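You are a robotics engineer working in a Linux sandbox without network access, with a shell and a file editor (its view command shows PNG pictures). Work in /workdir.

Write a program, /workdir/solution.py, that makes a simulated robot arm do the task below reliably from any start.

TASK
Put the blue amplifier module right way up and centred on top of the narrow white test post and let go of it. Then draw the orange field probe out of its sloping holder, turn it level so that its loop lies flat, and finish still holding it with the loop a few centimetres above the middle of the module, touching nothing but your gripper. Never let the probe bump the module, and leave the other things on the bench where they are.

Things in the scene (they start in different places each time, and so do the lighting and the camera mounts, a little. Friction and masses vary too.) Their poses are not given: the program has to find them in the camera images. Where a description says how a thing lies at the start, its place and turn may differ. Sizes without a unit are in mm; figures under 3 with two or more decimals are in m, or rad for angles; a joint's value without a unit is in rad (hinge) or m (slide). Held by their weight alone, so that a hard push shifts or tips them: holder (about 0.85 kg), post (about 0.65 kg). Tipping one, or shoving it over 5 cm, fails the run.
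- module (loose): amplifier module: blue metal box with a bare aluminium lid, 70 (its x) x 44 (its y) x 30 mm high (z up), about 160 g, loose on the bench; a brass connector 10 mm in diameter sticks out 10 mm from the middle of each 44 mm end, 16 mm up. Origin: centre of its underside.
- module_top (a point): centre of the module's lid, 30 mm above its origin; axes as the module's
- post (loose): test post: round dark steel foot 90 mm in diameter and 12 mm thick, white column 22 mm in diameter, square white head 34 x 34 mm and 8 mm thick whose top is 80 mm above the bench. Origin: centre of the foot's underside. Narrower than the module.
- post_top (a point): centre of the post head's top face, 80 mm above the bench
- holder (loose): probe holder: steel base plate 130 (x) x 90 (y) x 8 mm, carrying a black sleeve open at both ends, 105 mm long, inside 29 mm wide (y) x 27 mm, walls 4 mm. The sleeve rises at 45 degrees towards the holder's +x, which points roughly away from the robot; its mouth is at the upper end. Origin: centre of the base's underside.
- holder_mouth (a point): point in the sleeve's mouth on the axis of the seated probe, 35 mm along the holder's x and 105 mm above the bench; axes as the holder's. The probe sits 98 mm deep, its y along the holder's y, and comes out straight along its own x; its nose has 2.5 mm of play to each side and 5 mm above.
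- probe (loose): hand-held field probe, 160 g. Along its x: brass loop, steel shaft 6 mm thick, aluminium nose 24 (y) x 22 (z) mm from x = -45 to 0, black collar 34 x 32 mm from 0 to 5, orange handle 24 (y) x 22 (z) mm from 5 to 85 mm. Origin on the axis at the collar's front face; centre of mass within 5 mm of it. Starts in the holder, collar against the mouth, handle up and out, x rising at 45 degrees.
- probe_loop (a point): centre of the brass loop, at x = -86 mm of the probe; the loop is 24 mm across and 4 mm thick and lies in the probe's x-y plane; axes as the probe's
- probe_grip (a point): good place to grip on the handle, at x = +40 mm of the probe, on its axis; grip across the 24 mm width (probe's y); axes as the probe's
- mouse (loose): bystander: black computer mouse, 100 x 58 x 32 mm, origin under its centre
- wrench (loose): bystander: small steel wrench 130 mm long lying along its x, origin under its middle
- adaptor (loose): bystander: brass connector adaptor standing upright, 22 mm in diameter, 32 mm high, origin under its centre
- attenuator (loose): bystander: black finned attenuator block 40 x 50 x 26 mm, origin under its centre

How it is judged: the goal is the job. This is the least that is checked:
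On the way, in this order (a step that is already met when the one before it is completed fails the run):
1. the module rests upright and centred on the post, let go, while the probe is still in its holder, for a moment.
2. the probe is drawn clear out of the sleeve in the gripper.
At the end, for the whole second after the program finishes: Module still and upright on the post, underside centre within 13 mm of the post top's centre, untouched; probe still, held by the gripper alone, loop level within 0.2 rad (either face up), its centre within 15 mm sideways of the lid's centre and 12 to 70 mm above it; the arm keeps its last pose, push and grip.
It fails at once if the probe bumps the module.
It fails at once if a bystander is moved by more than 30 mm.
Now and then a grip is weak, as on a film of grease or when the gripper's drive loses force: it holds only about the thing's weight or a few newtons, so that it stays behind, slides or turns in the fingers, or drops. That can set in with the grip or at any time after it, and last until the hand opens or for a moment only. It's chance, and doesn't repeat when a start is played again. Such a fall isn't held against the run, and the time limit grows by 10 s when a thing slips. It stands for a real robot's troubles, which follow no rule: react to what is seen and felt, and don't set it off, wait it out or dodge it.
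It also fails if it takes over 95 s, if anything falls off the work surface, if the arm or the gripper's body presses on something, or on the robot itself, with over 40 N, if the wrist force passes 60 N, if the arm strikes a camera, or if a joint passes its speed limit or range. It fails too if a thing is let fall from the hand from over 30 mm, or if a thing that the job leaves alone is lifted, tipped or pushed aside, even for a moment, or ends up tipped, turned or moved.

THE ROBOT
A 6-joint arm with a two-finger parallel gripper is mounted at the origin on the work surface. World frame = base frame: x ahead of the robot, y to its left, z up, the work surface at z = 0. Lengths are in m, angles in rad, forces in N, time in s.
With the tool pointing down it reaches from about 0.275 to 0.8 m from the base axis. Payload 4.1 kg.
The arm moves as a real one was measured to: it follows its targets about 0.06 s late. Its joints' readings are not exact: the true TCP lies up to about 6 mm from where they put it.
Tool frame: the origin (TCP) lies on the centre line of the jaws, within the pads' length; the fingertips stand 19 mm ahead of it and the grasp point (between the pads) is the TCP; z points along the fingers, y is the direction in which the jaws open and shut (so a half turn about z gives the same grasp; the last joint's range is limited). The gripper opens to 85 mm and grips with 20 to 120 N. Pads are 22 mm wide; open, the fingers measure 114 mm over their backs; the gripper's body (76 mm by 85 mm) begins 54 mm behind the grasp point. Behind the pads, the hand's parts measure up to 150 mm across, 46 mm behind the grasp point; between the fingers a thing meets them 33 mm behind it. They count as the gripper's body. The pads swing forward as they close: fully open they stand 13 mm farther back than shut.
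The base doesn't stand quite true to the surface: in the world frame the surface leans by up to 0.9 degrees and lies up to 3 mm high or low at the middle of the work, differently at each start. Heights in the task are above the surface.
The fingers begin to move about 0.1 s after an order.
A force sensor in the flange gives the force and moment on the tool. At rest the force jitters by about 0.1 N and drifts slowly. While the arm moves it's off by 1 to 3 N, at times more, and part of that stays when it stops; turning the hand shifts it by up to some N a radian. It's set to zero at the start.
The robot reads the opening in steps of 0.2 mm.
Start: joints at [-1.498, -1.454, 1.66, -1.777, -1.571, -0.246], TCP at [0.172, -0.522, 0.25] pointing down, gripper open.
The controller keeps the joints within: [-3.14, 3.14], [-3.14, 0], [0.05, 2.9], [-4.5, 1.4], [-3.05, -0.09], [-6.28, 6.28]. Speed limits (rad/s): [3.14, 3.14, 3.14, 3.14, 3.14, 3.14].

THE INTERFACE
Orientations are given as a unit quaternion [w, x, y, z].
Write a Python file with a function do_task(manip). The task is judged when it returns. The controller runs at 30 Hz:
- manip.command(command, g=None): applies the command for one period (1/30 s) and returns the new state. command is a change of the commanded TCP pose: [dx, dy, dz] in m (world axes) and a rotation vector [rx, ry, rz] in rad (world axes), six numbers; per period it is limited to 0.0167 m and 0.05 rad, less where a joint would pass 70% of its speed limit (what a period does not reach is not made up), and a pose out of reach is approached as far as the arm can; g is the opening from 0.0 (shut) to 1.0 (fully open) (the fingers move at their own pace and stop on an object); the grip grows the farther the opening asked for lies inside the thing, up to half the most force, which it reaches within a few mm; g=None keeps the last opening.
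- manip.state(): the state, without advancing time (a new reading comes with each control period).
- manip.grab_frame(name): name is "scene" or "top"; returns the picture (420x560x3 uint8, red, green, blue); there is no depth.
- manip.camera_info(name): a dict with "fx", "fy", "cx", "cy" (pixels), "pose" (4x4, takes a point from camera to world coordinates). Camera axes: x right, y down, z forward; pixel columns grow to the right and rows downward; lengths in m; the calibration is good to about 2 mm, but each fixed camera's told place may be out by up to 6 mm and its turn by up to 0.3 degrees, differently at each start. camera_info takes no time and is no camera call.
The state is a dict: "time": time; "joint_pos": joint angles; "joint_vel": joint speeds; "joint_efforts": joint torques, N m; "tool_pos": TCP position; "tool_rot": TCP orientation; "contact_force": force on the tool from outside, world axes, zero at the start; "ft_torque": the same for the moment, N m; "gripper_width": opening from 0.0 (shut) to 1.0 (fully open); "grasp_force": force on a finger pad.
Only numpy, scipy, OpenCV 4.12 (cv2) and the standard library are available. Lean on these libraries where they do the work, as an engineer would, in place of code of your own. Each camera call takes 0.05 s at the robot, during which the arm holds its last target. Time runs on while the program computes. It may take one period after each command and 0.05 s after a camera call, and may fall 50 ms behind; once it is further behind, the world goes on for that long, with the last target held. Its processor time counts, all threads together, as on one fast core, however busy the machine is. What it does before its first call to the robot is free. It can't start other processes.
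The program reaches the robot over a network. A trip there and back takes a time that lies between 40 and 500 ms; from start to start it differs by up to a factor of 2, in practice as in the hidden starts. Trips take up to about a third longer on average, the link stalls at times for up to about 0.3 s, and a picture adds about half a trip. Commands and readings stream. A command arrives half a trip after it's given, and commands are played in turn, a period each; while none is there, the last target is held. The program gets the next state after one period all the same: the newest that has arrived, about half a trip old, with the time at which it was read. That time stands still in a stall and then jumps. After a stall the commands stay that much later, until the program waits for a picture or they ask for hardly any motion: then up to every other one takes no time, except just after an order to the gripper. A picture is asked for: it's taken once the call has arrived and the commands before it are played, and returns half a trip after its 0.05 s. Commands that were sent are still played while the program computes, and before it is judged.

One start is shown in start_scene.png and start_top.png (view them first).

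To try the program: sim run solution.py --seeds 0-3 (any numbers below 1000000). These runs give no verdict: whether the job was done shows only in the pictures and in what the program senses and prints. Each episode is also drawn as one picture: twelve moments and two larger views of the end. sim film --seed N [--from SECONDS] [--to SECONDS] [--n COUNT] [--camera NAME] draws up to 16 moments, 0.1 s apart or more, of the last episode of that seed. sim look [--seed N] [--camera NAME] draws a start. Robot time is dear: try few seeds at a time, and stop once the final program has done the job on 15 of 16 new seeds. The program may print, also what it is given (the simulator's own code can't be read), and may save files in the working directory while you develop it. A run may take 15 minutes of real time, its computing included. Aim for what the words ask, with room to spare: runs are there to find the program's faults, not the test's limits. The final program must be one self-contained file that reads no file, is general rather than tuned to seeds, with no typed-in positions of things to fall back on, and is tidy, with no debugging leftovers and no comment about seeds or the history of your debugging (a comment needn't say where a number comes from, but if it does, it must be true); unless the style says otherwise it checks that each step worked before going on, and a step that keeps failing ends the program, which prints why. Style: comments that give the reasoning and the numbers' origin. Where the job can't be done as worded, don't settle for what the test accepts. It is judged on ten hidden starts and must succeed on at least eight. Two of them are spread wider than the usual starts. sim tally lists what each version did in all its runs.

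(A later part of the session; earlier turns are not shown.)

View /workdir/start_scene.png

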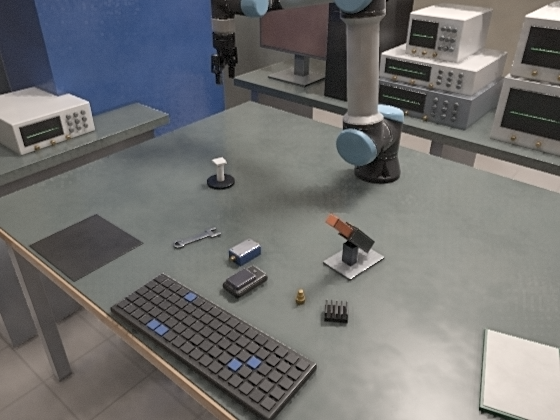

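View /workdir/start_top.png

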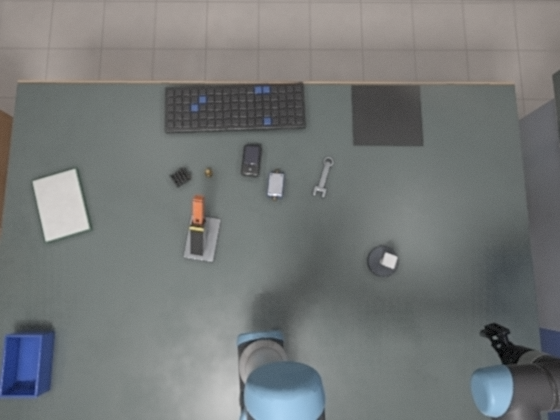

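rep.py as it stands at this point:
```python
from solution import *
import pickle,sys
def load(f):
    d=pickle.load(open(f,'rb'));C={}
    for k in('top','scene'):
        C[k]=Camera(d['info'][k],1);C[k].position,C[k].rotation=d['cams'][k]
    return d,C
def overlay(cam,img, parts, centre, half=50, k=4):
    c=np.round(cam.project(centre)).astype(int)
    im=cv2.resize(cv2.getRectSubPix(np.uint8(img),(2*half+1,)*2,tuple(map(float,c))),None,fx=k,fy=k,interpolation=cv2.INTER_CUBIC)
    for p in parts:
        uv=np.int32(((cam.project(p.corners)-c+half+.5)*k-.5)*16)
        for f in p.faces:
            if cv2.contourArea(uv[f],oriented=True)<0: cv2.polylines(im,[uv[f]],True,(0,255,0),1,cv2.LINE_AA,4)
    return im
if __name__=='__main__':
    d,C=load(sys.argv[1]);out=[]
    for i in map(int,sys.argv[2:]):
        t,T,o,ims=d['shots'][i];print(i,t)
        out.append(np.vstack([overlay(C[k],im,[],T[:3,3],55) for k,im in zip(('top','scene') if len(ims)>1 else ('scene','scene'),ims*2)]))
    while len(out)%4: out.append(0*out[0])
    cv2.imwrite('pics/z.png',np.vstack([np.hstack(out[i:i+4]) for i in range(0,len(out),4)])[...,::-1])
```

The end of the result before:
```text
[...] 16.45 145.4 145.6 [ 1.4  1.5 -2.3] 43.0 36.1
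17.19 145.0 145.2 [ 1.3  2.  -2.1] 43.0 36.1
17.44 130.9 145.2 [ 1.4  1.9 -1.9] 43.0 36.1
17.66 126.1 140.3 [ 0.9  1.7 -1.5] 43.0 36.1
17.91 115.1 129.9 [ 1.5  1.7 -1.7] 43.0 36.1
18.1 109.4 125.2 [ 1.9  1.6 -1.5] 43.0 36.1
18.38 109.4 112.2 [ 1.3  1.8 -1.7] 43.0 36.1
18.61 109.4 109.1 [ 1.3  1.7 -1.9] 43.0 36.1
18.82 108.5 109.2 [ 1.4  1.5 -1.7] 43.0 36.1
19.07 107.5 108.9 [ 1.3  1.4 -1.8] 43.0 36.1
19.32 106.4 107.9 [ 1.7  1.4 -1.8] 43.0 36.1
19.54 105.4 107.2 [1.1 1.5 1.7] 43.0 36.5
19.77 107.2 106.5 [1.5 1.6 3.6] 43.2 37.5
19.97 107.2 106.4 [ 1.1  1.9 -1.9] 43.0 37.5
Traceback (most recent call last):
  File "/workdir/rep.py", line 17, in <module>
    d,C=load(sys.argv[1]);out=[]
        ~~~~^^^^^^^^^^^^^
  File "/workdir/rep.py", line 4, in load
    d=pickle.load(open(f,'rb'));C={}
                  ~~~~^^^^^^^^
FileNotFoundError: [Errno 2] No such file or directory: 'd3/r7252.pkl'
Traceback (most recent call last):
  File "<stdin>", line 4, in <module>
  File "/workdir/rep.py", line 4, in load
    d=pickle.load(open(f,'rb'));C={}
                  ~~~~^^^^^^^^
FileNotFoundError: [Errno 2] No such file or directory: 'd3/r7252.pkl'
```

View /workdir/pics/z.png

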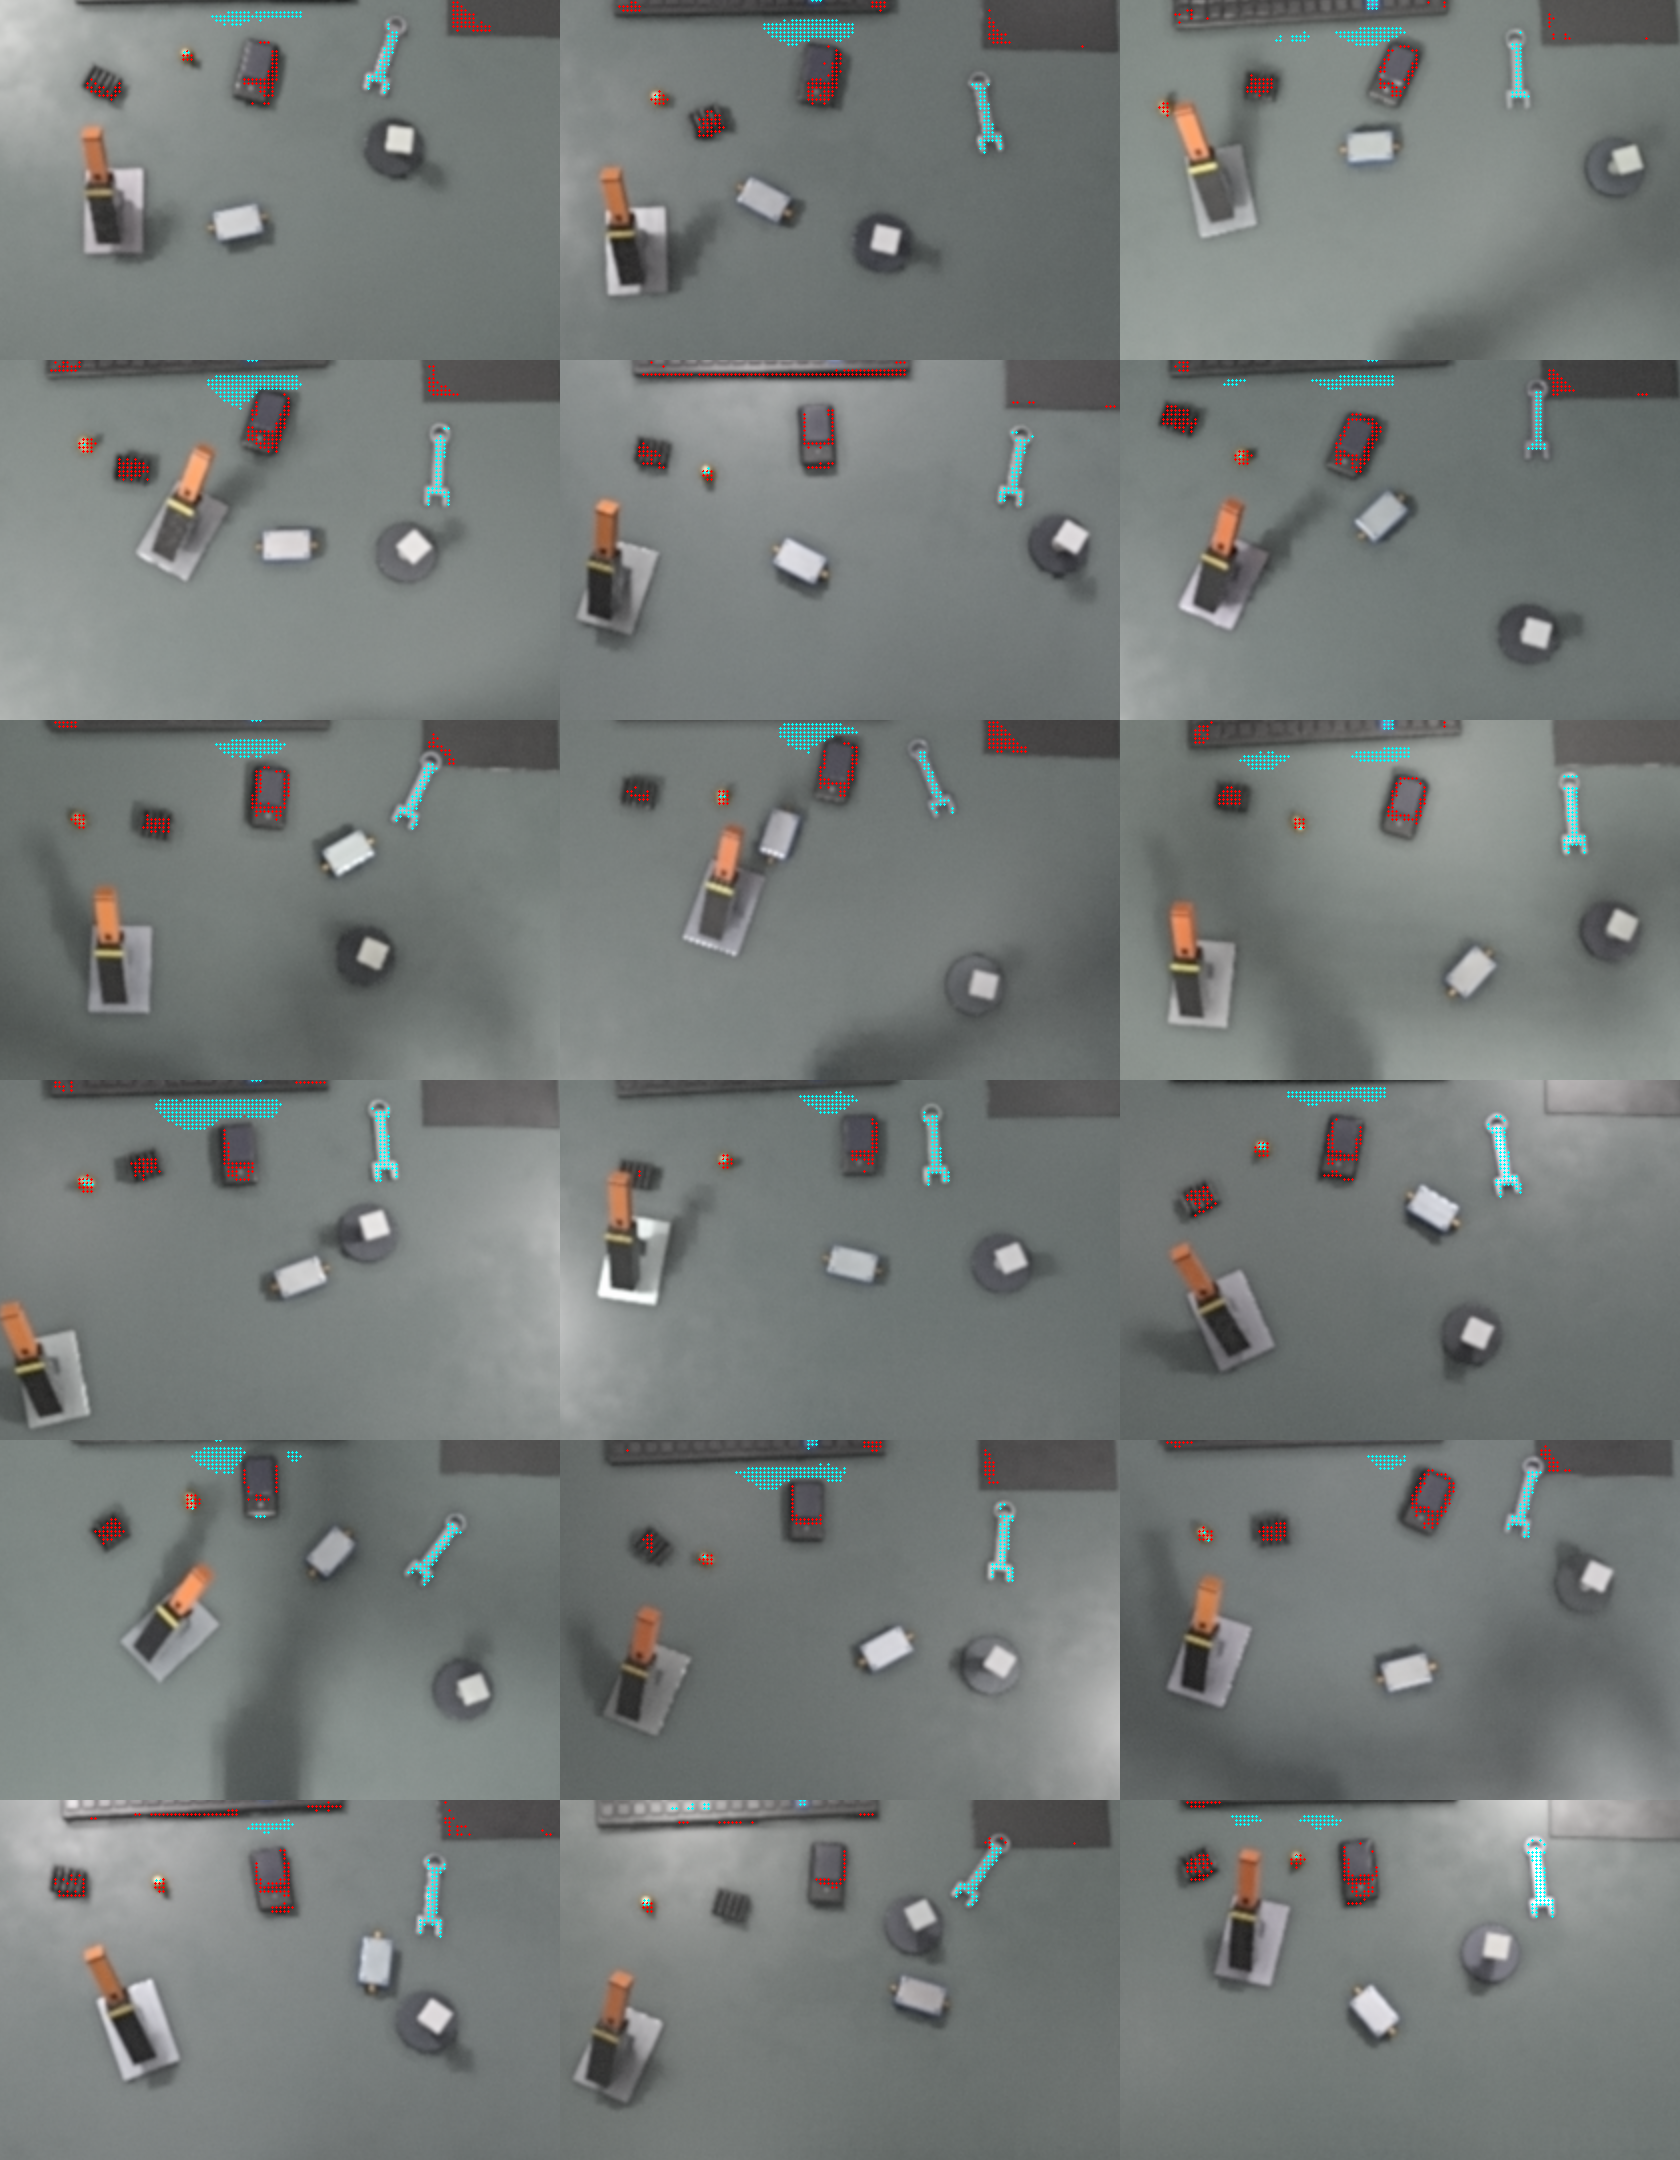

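```bash
cd /workdir; cat > t8.py <<'E'
from rep import *
out=[]
for f in('7250','7254'):
    d,C=load(f'd3/r{f}.pkl');S=d['shots']
    for i in(4,5,6):
        t,T,o,ims=S[i]
        held=np.linalg.inv(tool_pose(PROBE_GRIP,Y,-Z))
        best=None
        v=View(C['scene'],np.float32(ims[1]),np.float32(S[3][3][1]))
        hid=robot_parts(T,o)
        F=min((refine([v],PROBE,T@pose(rotation=turn(a*Z))@held,[slide(2.5*MM*T[:3,0]),slide(2.5*MM*T[:3,2]),swing(.04*T[:3,1],T[:3,3])],hidden=hid) for a in(0,np.pi)),key=lambda f:f.misfit)
        pa=Patch(v,PROBE,F.pose,hidden=hid);res=pa.residual(F.pose).reshape(-1,3);r=[]
        print(F.misfit,{k:v.round() for k,v in F.colours.items()})
        for val in(pa.pixels,pa.pixels-res,128+2*res):
            im=np.zeros((60,100,3));im[np.minimum(pa.rows,59),np.minimum(pa.cols,99)]=val;r.append(cv2.resize(np.uint8(im.clip(0,255)),None,fx=5,fy=5,interpolation=0))
        r.append(overlay(C['scene'],ims[1],[],apply(F.pose,[0,0,0]),50,5)[100:400,:500])
        out.append(np.hstack(r))
cv2.imwrite('pics/z.png',np.vstack(out)[...,::-1])
E
python3 t8.py; sim film --seed 2 --from 40 --to 70 --n 12
```

View /workdir/pics/z.png

View /workdir/pics/film_29_2.png

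```text
0.847274 {np.str_('brass'): array([145., 138., 121.], dtype=float32), np.str_('background'): array([126., 127., 124.], dtype=float32), np.str_('shaft'): array([124., 124., 118.], dtype=float32), np.str_('collar'): array([151., 111.,  88.], dtype=float32), np.str_('handle'): array([144., 103.,  85.], dtype=float32), np.str_('nose'): array([120., 117., 110.], dtype=float32)}
0.53394216 {np.str_('brass'): array([93., 95., 91.], dtype=float32), np.str_('background'): array([ 98., 100., 102.], dtype=float32), np.str_('shaft'): array([93., 94., 91.], dtype=float32), np.str_('collar'): array([99., 78., 71.], dtype=float32), np.str_('handle'): array([124.,  88.,  74.], dtype=float32), np.str_('nose'): array([106., 105., 103.], dtype=float32)}
0.5236044 {np.str_('brass'): array([ 99., 106., 108.], dtype=float32), np.str_('background'): array([ 99., 103., 105.], dtype=float32), np.str_('shaft'): array([ 99., 105., 107.], dtype=float32), np.str_('collar'): array([97., 78., 71.], dtype=float32), np.str_('handle'): array([124.,  90.,  74.], dtype=float32), np.str_('nose'): array([ 95.,  99., 101.], dtype=float32)}
0.18858074 {np.str_('brass'): array([131., 121., 105.], dtype=float32), np.str_('background'): array([120., 119., 112.], dtype=float32), np.str_('collar'): array([47., 41., 36.], dtype=float32), np.str_('handle'): array([160., 109.,  87.], dtype=float32), np.str_('nose'): array([135., 133., 126.], dtype=float32)}
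0.78730935 {np.str_('brass'): array([ 87.,  95., 115.], dtype=float32), np.str_('background'): array([ 99., 102., 106.], dtype=float32), np.str_('shaft'): array([ 95., 100., 110.], dtype=float32), np.str_('collar'): array([96., 71., 61.], dtype=float32), np.str_('handle'): array([122.,  86.,  72.], dtype=float32), np.str_('nose'): array([99., 98., 94.], dtype=float32)}
0.2899861 {np.str_('brass'): array([122., 115., 105.], dtype=float32), np.str_('background'): array([112., 115., 115.], dtype=float32), np.str_('shaft'): array([100., 103., 102.], dtype=float32), np.str_('collar'): array([71., 56., 51.], dtype=float32), np.str_('handle'): array([114.,  77.,  62.], dtype=float32), np.str_('nose'): array([92., 96., 97.], dtype=float32)}
picture: /workdir/pics/part_0_2.png
```

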